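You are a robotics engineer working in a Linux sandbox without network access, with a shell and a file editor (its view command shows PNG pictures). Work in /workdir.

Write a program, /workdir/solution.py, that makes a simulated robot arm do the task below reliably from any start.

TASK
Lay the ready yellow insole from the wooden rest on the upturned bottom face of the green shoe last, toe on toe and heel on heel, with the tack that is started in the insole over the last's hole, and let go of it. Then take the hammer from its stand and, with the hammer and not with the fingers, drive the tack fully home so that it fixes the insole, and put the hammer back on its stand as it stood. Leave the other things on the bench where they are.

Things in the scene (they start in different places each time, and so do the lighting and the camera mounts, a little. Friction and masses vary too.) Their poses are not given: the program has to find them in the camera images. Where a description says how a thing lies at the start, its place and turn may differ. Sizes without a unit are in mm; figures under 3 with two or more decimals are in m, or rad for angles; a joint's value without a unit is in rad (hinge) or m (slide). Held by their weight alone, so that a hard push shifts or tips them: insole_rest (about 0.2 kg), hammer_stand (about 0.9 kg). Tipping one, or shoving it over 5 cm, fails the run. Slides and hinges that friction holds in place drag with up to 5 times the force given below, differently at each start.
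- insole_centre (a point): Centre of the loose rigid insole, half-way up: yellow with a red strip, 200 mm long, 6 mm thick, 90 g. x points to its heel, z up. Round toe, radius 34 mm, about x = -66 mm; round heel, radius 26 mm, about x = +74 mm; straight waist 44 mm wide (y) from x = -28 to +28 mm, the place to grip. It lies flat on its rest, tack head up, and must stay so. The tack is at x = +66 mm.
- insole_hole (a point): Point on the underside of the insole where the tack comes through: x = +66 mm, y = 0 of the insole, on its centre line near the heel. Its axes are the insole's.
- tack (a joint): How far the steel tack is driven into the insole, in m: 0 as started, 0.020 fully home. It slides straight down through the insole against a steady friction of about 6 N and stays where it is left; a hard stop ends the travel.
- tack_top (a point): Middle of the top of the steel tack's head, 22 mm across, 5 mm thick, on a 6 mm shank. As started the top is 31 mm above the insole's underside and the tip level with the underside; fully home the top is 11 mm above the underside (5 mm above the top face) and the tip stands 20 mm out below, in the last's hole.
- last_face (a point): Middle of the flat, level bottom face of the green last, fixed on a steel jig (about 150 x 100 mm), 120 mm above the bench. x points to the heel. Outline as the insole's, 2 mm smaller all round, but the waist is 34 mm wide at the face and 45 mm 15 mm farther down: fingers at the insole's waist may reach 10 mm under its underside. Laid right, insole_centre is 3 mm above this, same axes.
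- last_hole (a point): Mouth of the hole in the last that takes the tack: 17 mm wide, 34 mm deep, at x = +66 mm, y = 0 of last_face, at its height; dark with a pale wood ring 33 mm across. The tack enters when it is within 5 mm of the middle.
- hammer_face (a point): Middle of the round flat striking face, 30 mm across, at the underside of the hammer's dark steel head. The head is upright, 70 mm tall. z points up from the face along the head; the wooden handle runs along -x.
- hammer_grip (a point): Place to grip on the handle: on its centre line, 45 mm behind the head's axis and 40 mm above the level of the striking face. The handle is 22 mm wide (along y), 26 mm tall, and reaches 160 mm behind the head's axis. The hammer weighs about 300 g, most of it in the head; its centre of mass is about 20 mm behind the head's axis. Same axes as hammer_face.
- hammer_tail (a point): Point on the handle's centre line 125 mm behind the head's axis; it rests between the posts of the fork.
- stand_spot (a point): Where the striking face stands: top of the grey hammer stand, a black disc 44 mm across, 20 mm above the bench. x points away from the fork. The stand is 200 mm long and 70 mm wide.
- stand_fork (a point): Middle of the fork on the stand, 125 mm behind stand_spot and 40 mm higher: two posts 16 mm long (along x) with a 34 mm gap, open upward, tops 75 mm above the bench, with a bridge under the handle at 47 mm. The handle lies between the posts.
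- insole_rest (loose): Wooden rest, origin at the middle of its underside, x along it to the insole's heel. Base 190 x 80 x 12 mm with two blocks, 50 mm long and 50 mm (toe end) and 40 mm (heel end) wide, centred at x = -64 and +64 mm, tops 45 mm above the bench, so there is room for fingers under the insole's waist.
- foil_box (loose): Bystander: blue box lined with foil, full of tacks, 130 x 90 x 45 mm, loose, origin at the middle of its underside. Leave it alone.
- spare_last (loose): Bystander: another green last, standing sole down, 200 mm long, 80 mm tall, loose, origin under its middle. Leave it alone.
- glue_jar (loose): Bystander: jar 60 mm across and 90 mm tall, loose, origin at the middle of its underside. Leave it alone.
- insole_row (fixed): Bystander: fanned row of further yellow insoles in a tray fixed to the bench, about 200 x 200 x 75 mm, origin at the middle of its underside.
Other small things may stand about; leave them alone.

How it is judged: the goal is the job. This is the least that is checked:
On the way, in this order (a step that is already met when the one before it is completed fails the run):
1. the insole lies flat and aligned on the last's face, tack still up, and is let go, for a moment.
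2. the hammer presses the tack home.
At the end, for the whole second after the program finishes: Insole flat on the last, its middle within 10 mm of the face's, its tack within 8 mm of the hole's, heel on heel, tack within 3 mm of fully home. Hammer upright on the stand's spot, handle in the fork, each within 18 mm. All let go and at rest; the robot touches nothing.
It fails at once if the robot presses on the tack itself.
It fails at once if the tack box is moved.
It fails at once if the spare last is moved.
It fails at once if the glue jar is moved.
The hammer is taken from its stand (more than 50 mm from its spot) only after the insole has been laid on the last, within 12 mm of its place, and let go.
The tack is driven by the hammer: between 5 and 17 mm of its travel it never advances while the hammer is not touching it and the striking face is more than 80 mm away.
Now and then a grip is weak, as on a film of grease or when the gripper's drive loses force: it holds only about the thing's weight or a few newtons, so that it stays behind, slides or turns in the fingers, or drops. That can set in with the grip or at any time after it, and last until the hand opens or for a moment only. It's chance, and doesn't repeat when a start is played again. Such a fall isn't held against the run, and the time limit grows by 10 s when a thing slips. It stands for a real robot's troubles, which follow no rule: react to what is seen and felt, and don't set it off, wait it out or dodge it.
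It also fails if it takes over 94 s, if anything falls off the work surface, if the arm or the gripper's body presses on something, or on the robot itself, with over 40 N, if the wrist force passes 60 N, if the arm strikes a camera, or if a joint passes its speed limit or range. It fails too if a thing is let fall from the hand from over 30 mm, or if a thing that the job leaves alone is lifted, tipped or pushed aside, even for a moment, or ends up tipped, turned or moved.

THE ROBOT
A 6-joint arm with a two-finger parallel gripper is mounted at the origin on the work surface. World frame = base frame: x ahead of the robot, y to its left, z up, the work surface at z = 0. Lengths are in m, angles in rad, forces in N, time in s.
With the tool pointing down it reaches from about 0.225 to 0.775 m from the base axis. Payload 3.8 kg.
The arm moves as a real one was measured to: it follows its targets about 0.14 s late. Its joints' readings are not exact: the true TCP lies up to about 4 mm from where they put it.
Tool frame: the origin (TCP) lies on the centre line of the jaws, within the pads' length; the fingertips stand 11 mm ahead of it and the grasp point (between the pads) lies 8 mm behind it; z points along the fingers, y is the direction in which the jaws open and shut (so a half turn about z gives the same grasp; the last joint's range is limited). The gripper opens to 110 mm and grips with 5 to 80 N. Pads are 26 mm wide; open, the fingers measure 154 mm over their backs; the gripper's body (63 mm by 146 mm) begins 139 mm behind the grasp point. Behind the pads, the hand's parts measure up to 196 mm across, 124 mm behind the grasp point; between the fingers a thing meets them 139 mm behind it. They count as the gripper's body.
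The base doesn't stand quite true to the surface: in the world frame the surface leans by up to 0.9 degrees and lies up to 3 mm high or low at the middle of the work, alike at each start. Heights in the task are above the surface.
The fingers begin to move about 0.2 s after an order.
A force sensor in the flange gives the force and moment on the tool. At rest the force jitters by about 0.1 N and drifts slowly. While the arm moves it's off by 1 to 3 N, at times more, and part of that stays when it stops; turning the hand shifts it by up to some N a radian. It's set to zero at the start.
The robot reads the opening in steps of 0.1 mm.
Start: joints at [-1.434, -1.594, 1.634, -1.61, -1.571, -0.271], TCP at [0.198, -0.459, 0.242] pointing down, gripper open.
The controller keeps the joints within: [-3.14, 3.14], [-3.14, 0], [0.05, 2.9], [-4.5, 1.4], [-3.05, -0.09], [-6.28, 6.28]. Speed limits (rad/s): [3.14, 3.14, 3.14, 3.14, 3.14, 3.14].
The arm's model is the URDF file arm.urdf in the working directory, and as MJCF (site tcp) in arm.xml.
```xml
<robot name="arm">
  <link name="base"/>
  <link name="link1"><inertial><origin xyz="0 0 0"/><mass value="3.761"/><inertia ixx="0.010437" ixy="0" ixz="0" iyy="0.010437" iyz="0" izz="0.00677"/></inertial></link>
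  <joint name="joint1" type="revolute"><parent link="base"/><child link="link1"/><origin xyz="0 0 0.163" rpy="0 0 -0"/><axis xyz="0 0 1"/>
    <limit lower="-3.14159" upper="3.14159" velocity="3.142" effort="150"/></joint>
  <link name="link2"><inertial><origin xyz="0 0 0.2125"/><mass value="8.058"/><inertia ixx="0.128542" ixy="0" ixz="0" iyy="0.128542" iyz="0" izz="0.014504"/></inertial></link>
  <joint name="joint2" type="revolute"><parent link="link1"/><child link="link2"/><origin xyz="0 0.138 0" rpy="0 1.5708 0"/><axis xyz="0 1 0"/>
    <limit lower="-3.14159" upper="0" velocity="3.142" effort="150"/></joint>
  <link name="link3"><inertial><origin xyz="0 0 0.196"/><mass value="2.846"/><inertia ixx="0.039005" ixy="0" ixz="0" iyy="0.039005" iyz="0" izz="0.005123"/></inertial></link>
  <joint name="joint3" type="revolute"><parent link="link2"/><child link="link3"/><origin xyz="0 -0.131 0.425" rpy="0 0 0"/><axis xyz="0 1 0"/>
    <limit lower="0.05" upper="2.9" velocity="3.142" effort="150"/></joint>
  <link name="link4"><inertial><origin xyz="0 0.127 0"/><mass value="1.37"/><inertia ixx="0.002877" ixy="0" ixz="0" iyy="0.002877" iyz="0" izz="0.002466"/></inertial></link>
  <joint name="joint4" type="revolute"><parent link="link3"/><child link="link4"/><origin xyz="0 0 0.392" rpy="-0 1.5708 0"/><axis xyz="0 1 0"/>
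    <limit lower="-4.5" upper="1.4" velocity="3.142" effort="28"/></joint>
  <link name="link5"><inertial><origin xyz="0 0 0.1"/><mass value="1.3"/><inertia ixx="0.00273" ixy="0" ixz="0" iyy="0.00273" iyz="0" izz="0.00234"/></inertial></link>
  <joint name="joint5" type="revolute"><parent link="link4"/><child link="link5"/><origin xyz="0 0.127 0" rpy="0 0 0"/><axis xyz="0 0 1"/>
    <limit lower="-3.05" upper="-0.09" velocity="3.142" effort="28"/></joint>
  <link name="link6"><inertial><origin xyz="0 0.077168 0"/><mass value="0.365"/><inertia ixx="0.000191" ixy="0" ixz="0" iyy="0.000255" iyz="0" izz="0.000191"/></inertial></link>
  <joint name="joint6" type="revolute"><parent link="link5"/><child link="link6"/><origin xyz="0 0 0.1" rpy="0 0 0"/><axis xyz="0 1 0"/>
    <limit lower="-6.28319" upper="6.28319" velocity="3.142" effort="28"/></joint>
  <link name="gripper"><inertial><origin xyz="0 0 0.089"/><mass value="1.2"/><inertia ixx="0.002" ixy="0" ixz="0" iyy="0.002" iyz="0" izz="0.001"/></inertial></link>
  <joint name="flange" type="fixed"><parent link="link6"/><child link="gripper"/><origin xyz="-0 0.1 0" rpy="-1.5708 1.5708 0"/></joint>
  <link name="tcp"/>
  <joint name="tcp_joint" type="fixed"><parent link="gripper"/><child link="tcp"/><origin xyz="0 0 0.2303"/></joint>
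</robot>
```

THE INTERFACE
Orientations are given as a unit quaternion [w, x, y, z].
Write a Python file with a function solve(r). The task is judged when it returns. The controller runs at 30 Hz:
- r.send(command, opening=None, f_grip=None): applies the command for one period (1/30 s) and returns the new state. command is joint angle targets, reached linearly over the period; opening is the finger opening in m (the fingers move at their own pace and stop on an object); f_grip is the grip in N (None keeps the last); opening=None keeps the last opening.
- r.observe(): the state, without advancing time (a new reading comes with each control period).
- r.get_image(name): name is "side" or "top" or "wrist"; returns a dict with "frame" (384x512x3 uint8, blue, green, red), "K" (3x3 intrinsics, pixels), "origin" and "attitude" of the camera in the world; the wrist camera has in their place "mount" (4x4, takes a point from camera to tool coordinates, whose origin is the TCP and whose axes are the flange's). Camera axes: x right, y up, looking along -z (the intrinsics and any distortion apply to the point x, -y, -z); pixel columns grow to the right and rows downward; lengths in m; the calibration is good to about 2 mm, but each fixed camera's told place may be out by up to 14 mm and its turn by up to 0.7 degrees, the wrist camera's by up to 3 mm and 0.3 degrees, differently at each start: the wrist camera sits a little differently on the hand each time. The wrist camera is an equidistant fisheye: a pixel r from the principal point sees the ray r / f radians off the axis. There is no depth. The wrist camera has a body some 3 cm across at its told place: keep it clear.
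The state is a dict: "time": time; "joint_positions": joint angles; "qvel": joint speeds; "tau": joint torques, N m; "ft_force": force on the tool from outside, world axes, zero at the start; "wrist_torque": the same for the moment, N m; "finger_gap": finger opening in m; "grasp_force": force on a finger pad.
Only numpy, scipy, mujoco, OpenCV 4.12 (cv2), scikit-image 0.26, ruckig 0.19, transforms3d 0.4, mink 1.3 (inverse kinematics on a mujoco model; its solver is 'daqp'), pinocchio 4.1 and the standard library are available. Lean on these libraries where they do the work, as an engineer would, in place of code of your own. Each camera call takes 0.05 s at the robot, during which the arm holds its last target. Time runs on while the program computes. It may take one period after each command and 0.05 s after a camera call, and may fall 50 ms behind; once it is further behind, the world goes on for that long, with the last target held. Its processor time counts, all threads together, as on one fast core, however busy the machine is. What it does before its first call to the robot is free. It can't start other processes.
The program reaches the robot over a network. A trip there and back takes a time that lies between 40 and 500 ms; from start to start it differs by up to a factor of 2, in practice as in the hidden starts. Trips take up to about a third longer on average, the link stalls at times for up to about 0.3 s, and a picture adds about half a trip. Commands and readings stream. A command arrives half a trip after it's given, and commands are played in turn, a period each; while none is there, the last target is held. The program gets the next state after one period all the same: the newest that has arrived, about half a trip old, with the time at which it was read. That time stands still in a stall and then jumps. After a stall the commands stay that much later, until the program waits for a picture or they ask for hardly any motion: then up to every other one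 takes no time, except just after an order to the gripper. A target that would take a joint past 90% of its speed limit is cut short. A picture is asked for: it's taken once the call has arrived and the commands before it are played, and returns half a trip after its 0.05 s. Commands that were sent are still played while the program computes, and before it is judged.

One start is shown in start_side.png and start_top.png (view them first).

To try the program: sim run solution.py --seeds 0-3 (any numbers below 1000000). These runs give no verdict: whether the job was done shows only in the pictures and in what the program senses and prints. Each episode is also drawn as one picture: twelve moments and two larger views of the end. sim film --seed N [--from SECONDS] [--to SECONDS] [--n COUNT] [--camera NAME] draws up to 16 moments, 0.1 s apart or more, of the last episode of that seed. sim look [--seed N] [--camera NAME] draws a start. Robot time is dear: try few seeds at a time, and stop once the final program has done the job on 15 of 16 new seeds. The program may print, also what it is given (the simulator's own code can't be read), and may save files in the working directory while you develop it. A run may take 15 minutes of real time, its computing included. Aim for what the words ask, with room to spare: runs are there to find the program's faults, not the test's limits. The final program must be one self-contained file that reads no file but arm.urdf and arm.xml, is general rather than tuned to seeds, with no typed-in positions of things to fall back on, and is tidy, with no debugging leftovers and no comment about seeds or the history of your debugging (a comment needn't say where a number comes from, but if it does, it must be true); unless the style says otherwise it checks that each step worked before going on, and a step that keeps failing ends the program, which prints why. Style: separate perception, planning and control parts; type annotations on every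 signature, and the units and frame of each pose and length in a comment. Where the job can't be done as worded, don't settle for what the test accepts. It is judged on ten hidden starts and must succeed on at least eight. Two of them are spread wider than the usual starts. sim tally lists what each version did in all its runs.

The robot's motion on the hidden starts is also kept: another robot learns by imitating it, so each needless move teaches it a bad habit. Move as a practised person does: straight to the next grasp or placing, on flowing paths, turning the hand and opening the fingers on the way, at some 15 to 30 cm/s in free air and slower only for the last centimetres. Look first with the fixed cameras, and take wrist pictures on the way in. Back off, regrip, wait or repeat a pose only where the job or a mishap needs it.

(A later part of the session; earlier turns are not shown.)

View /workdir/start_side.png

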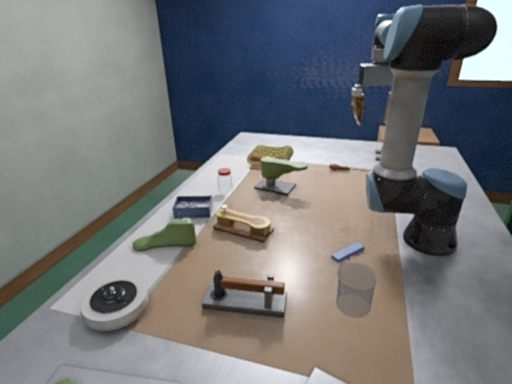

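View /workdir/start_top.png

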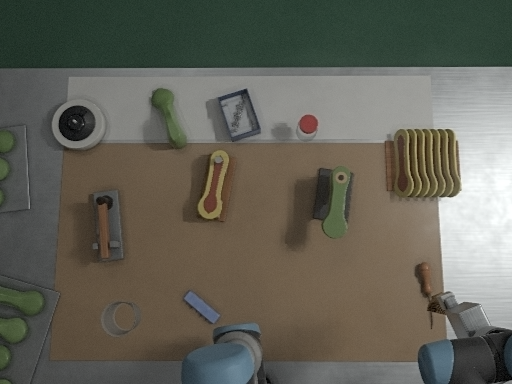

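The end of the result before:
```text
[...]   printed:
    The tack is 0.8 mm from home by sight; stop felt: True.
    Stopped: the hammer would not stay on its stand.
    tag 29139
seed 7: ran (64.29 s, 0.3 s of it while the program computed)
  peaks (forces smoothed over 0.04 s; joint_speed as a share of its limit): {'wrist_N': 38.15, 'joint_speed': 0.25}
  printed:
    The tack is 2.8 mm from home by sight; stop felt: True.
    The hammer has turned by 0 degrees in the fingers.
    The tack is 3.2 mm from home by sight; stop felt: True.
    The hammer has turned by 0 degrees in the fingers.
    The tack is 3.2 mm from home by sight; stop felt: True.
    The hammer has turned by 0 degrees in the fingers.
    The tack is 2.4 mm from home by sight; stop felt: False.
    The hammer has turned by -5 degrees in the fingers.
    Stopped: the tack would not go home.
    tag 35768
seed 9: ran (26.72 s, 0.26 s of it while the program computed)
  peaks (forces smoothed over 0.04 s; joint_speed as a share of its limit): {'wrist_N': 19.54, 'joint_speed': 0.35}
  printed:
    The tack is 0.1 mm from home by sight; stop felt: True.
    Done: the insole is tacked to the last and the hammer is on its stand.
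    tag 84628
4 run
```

```bash
cd /workdir; cat > t11.py <<'E'
exec(open('an.py').read())
for tag in (47849,29139,35768,84628):
    log,imgs=load(tag);prev=None;o=[]
    for l in log:
        g=round(l[3]['finger_gap']*1e3,1),round(l[3]['grasp_force'])
        if g[1]>5 and (prev is None or abs(g[0]-prev[0])>.15 or abs(g[1]-prev[1])>3): o.append((round(l[3]['time'],1),*g))
        prev=g
    print(tag,o)
sheet(29139,'v.png');sheet(35768,'v2.png');plot(47849,12,44,'v3.png')
E
python t11.py
```

View /workdir/v.png

View /workdir/v2.png

View /workdir/v3.png

```text
47849 [(5.7, 41.3, 30), (8.8, 40.7, 14), (8.9, 41.4, 10), (8.9, 38.2, 30), (9.0, 37.7, 30), (9.2, 38.1, 30), (9.5, 37.9, 30), (9.5, 39.7, 12), (13.6, 19.0, 78), (13.6, 18.2, 80), (15.6, 19.0, 54), (15.6, 19.6, 41), (16.6, 18.4, 80), (19.7, 21.0, 13), (25.6, 40.1, 32), (25.6, 38.8, 30), (25.7, 38.6, 30), (29.4, 40.3, 12), (33.2, 19.0, 78), (33.2, 18.2, 80), (40.2, 21.1, 14)]
29139 [(5.1, 41.3, 30), (15.4, 19.6, 80), (25.4, 21.1, 14), (29.4, 21.8, 80), (29.5, 23.7, 10), (29.6, 23.6, 14), (32.1, 24.2, 6), (34.8, 19.6, 80), (34.9, 21.1, 14), (40.1, 22.1, 67), (40.1, 21.8, 80), (40.2, 23.7, 10), (40.2, 23.6, 14), (42.7, 24.2, 6), (45.2, 19.6, 80), (45.3, 21.1, 14)]
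35768 [(5.5, 41.3, 30), (13.9, 19.6, 80), (20.6, 21.1, 14), (24.4, 19.6, 80), (30.9, 20.8, 13), (31.0, 21.1, 14), (34.5, 19.6, 80), (41.1, 21.1, 14), (46.6, 41.3, 33), (53.4, 19.6, 80), (60.3, 20.8, 13), (60.4, 21.1, 14), (61.8, 21.6, 6)]
84628 [(5.6, 41.3, 30), (5.8, 39.7, 22), (5.9, 41.9, 7), (5.9, 42.2, 6), (6.0, 39.2, 30), (6.0, 38.7, 30), (10.7, 40.3, 12), (15.2, 18.4, 80), (15.3, 18.2, 80), (17.5, 20.2, 25), (17.5, 20.6, 20), (17.5, 18.2, 80), (23.5, 21.0, 13)]
```

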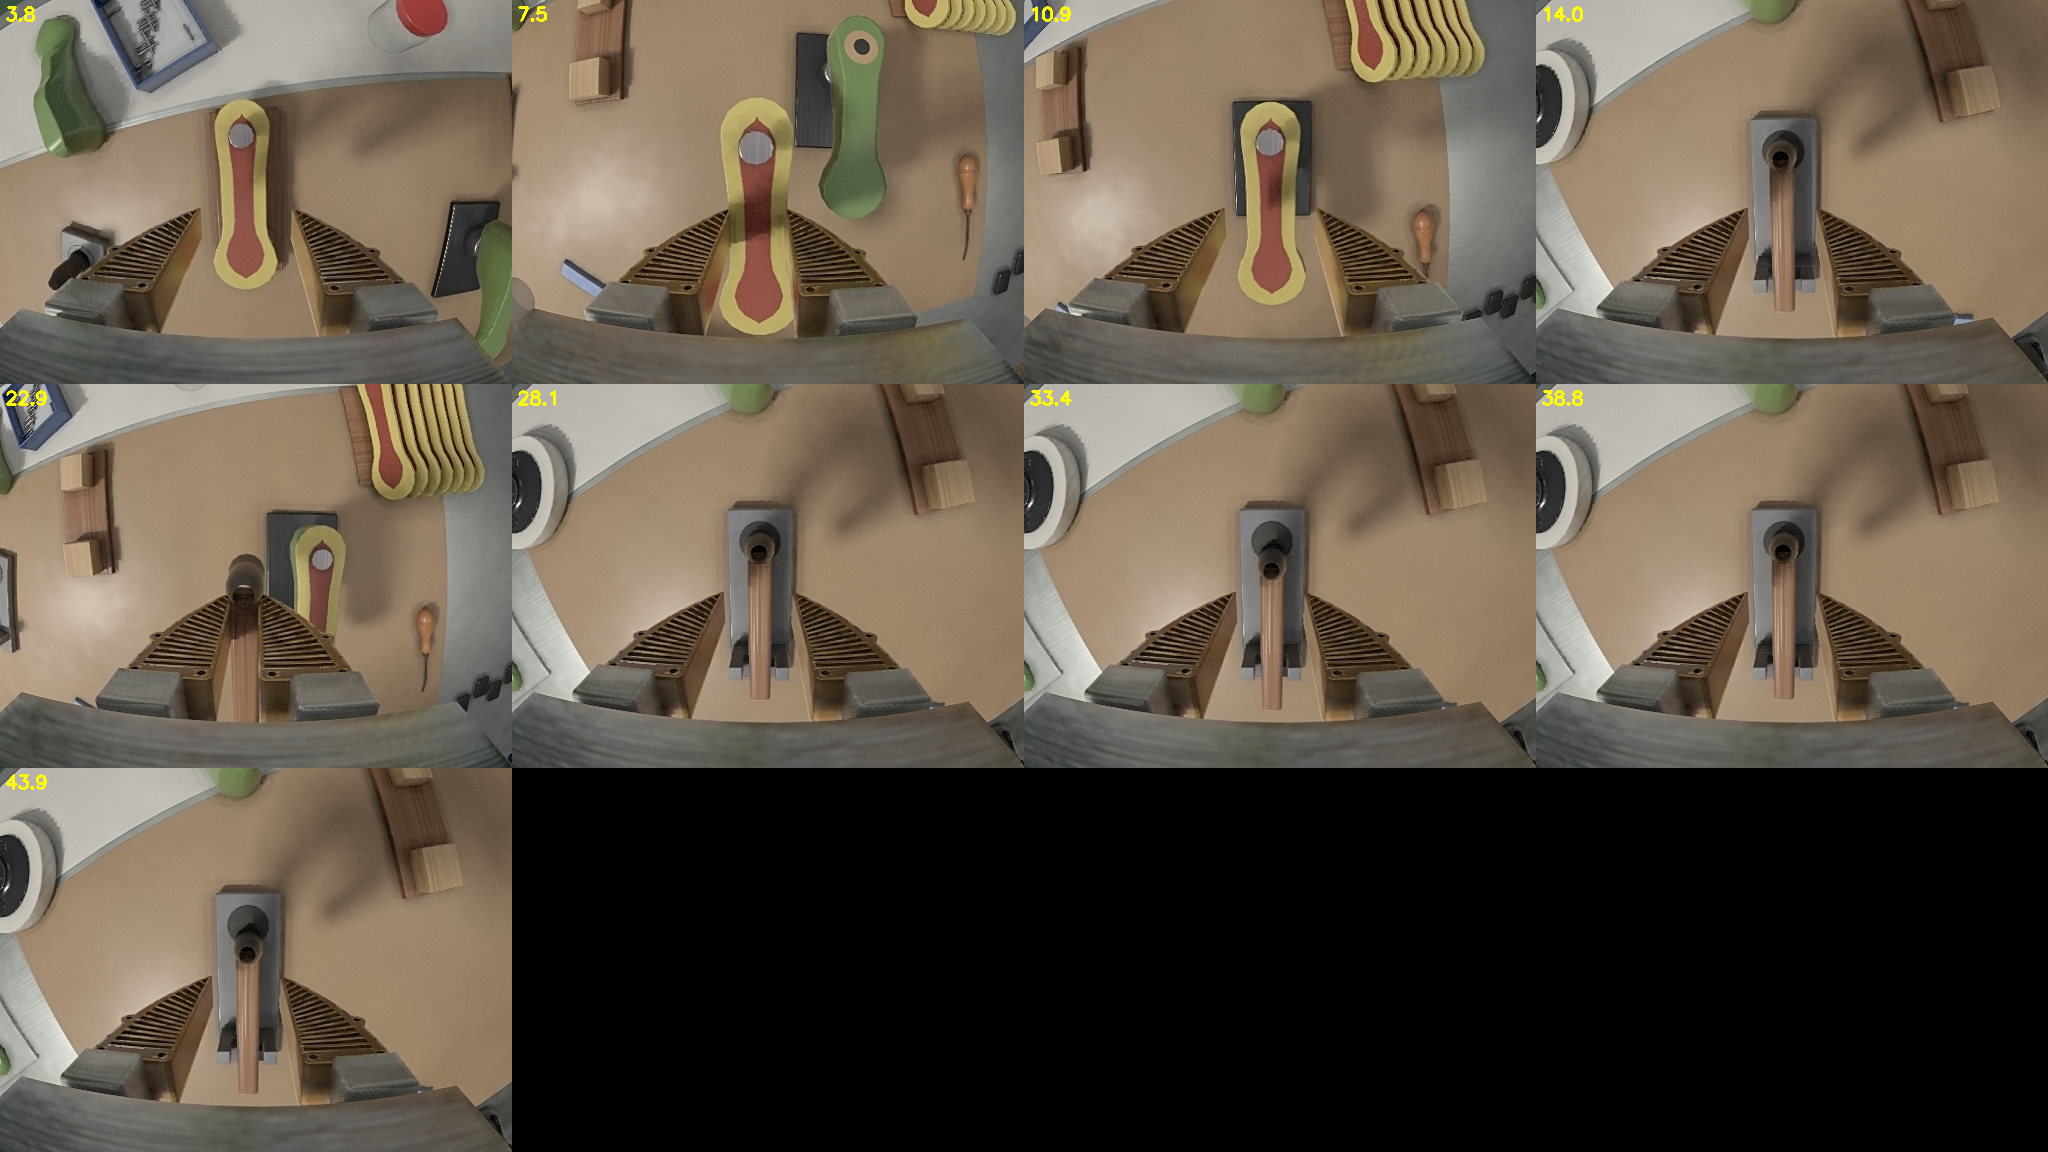

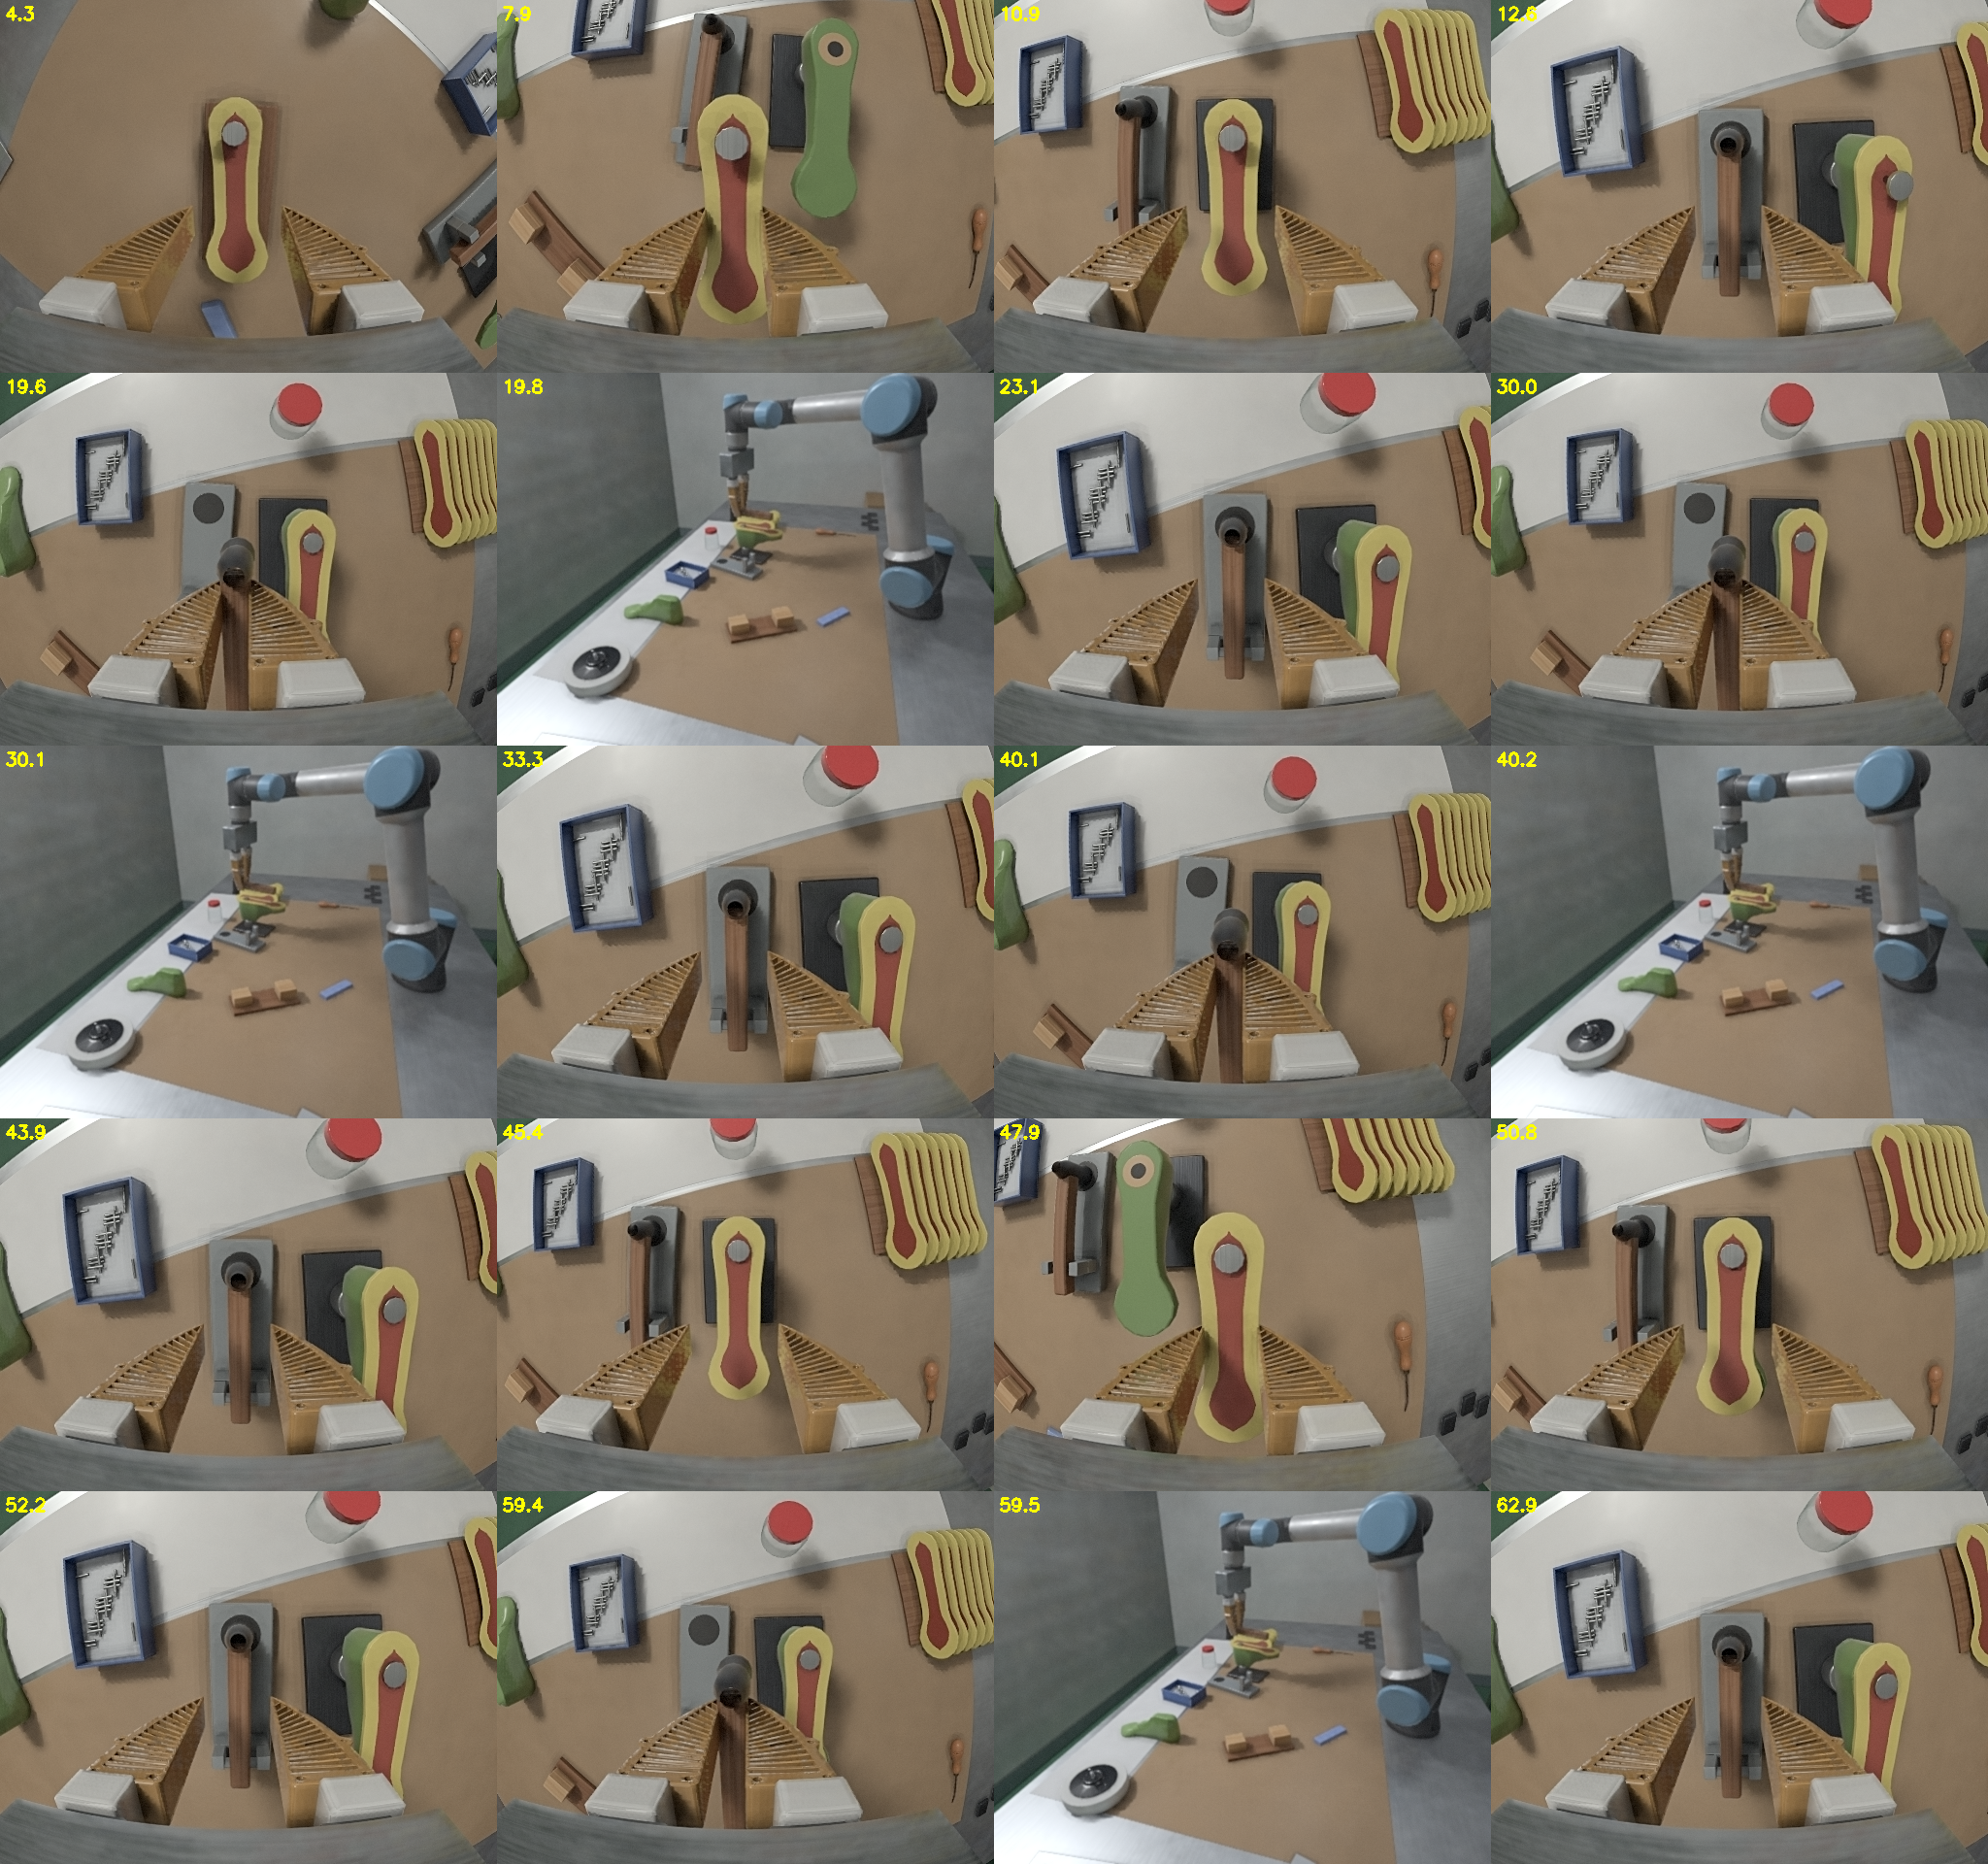

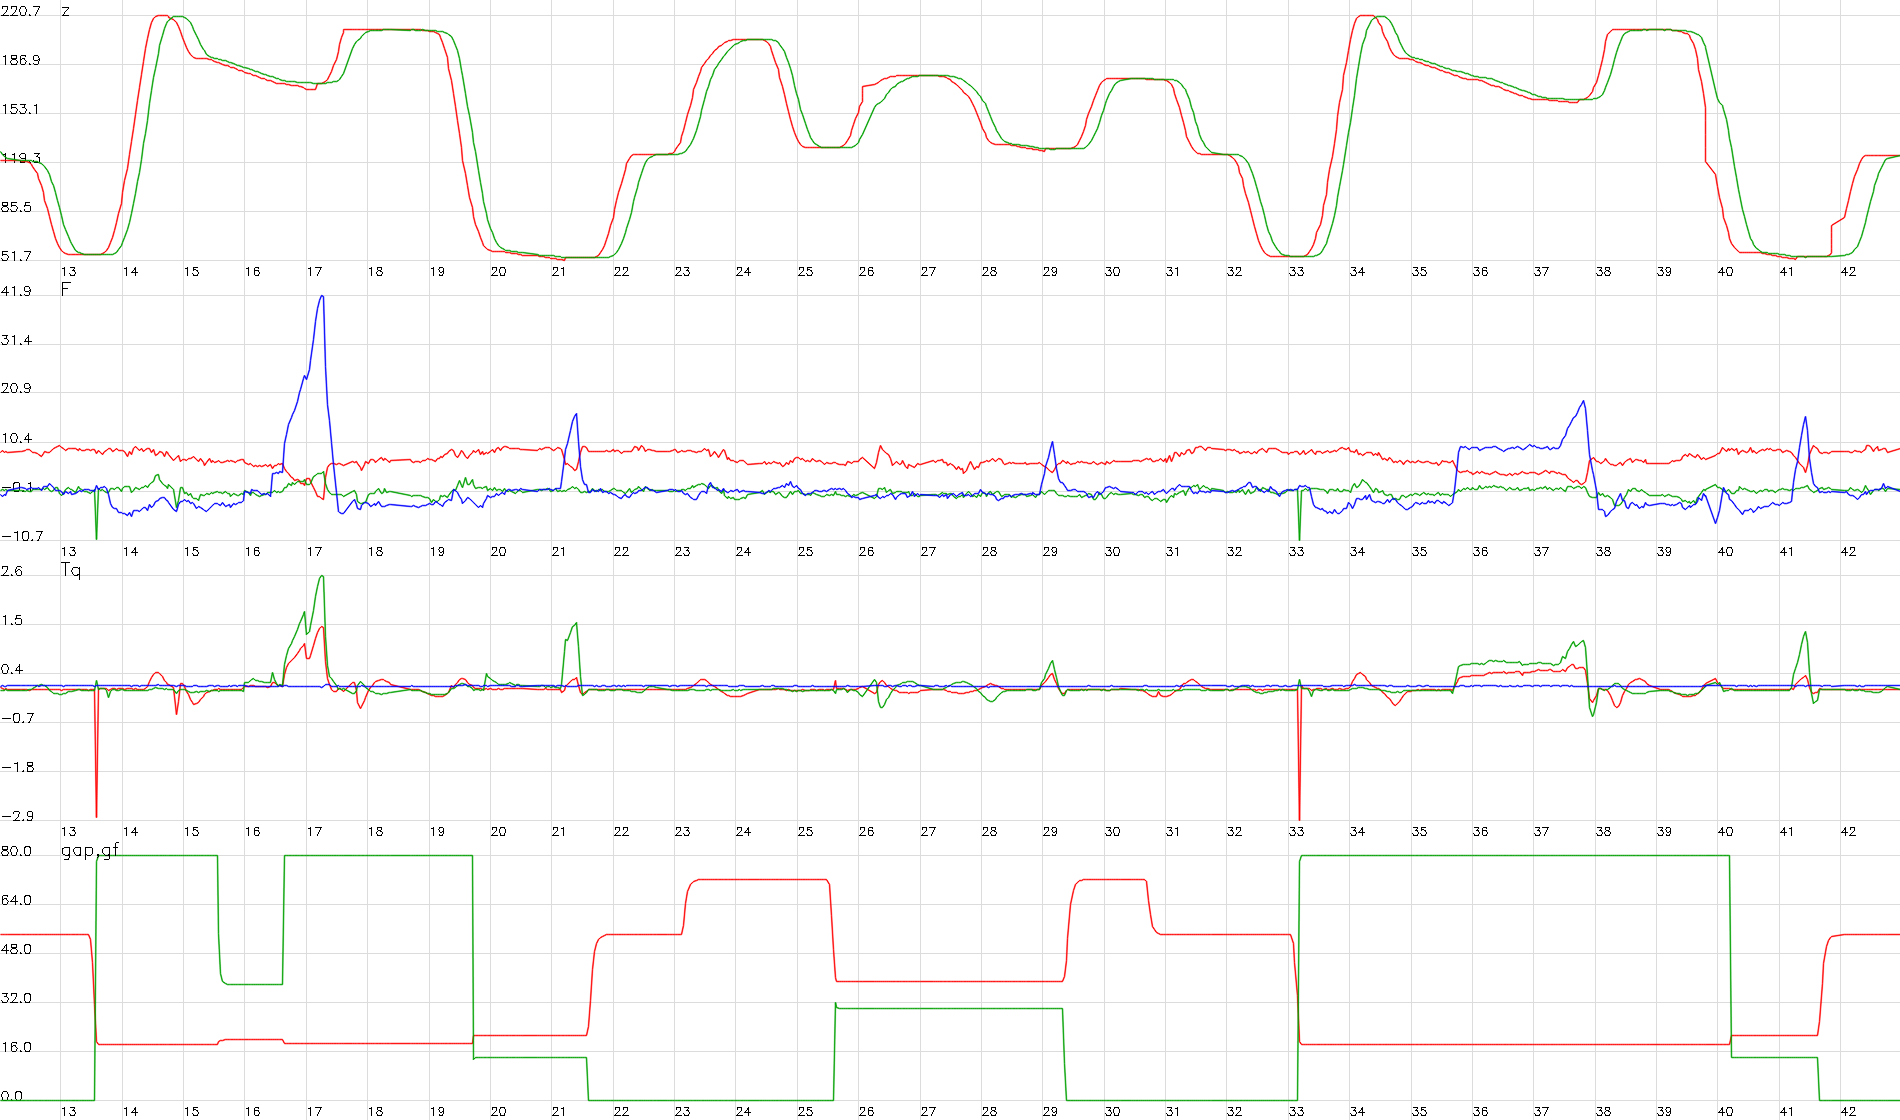

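```bash
cd /workdir; cat > t12.py <<'E'
exec(open('an.py').read())
o=[]
for tag,ks in((35768,[4,6,8]),(29139,[4]),(84628,[4]),(47849,[4,10]),(73426,[4,5]),(88453,[4,5])):
    log,imgs=load(tag);w=[i for i in imgs if i[0]=='wrist'];top=fixed_view(imgs[0][1])
    I=levelled(locate(wv(w[2]),INSOLE,search(top,LAST,.12).pose).pose)
    for k in ks:
        v=wv(w[k]);r=[]
        for sp in (BARELY_MOVED,(.003,.003,.003,.002,.002,.02),(.003,.003,.003,.01,.01,.02)):
            s=measure(v,INSOLE,I,sp);r.append(round(tack_rise(v,squared_up(s.pose))*1e3,1))
        s=measure(v,INSOLE,I,BARELY_MOVED)
        print(tag,k,fmt(Sighting(inv(I)@s.pose,s.quality)),r)
        T=s.pose@pose(.066,0,r[0]/1e3);u=(v.project(T[:3,3])*8).astype(int)
        o.append(draw(v,[(INSOLE,s.pose),(TACK,T)],8)[u[1]-320:u[1]+380,u[0]-240:u[0]+240])
cv2.imwrite('v.png',np.vstack([np.hstack(o[:4]),np.hstack(o[4:8])]))
for tag in (94381,15413,47849,83483,77990,32602,29139,35768,84628):
    log,_=load(tag);F=np.array([l[3]['ft_force'][2] for l in log]);z=np.array([fk(l[3]['joint_positions'])[:3,3] for l in log]);c=np.array([fk(l[0])[2,3] for l in log])
    from scipy.signal import find_peaks
    print(tag,[(round(np.hypot(*z[i,:2]),2),round(z[i,2],2),round(F[i]-np.median(F[i-150:i].clip(max=0))),round((F[i]-np.median(F[i-150:i].clip(max=0)))/(z[i,2]-c[i-12:i].min())/1e3,1)) for i in find_peaks(F,8,distance=40,prominence=8)[0]])
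E
python t12.py | sed 's/np.float64//g'
```

View /workdir/v.png

```text
Traceback (most recent call last):
  File "/workdir/t12.py", line 9, in <module>
    s=measure(v,INSOLE,I,sp);r.append(round(tack_rise(v,squared_up(s.pose))*1e3,1))
                                                        ^^^^^^^^^^
NameError: name 'squared_up' is not defined
```

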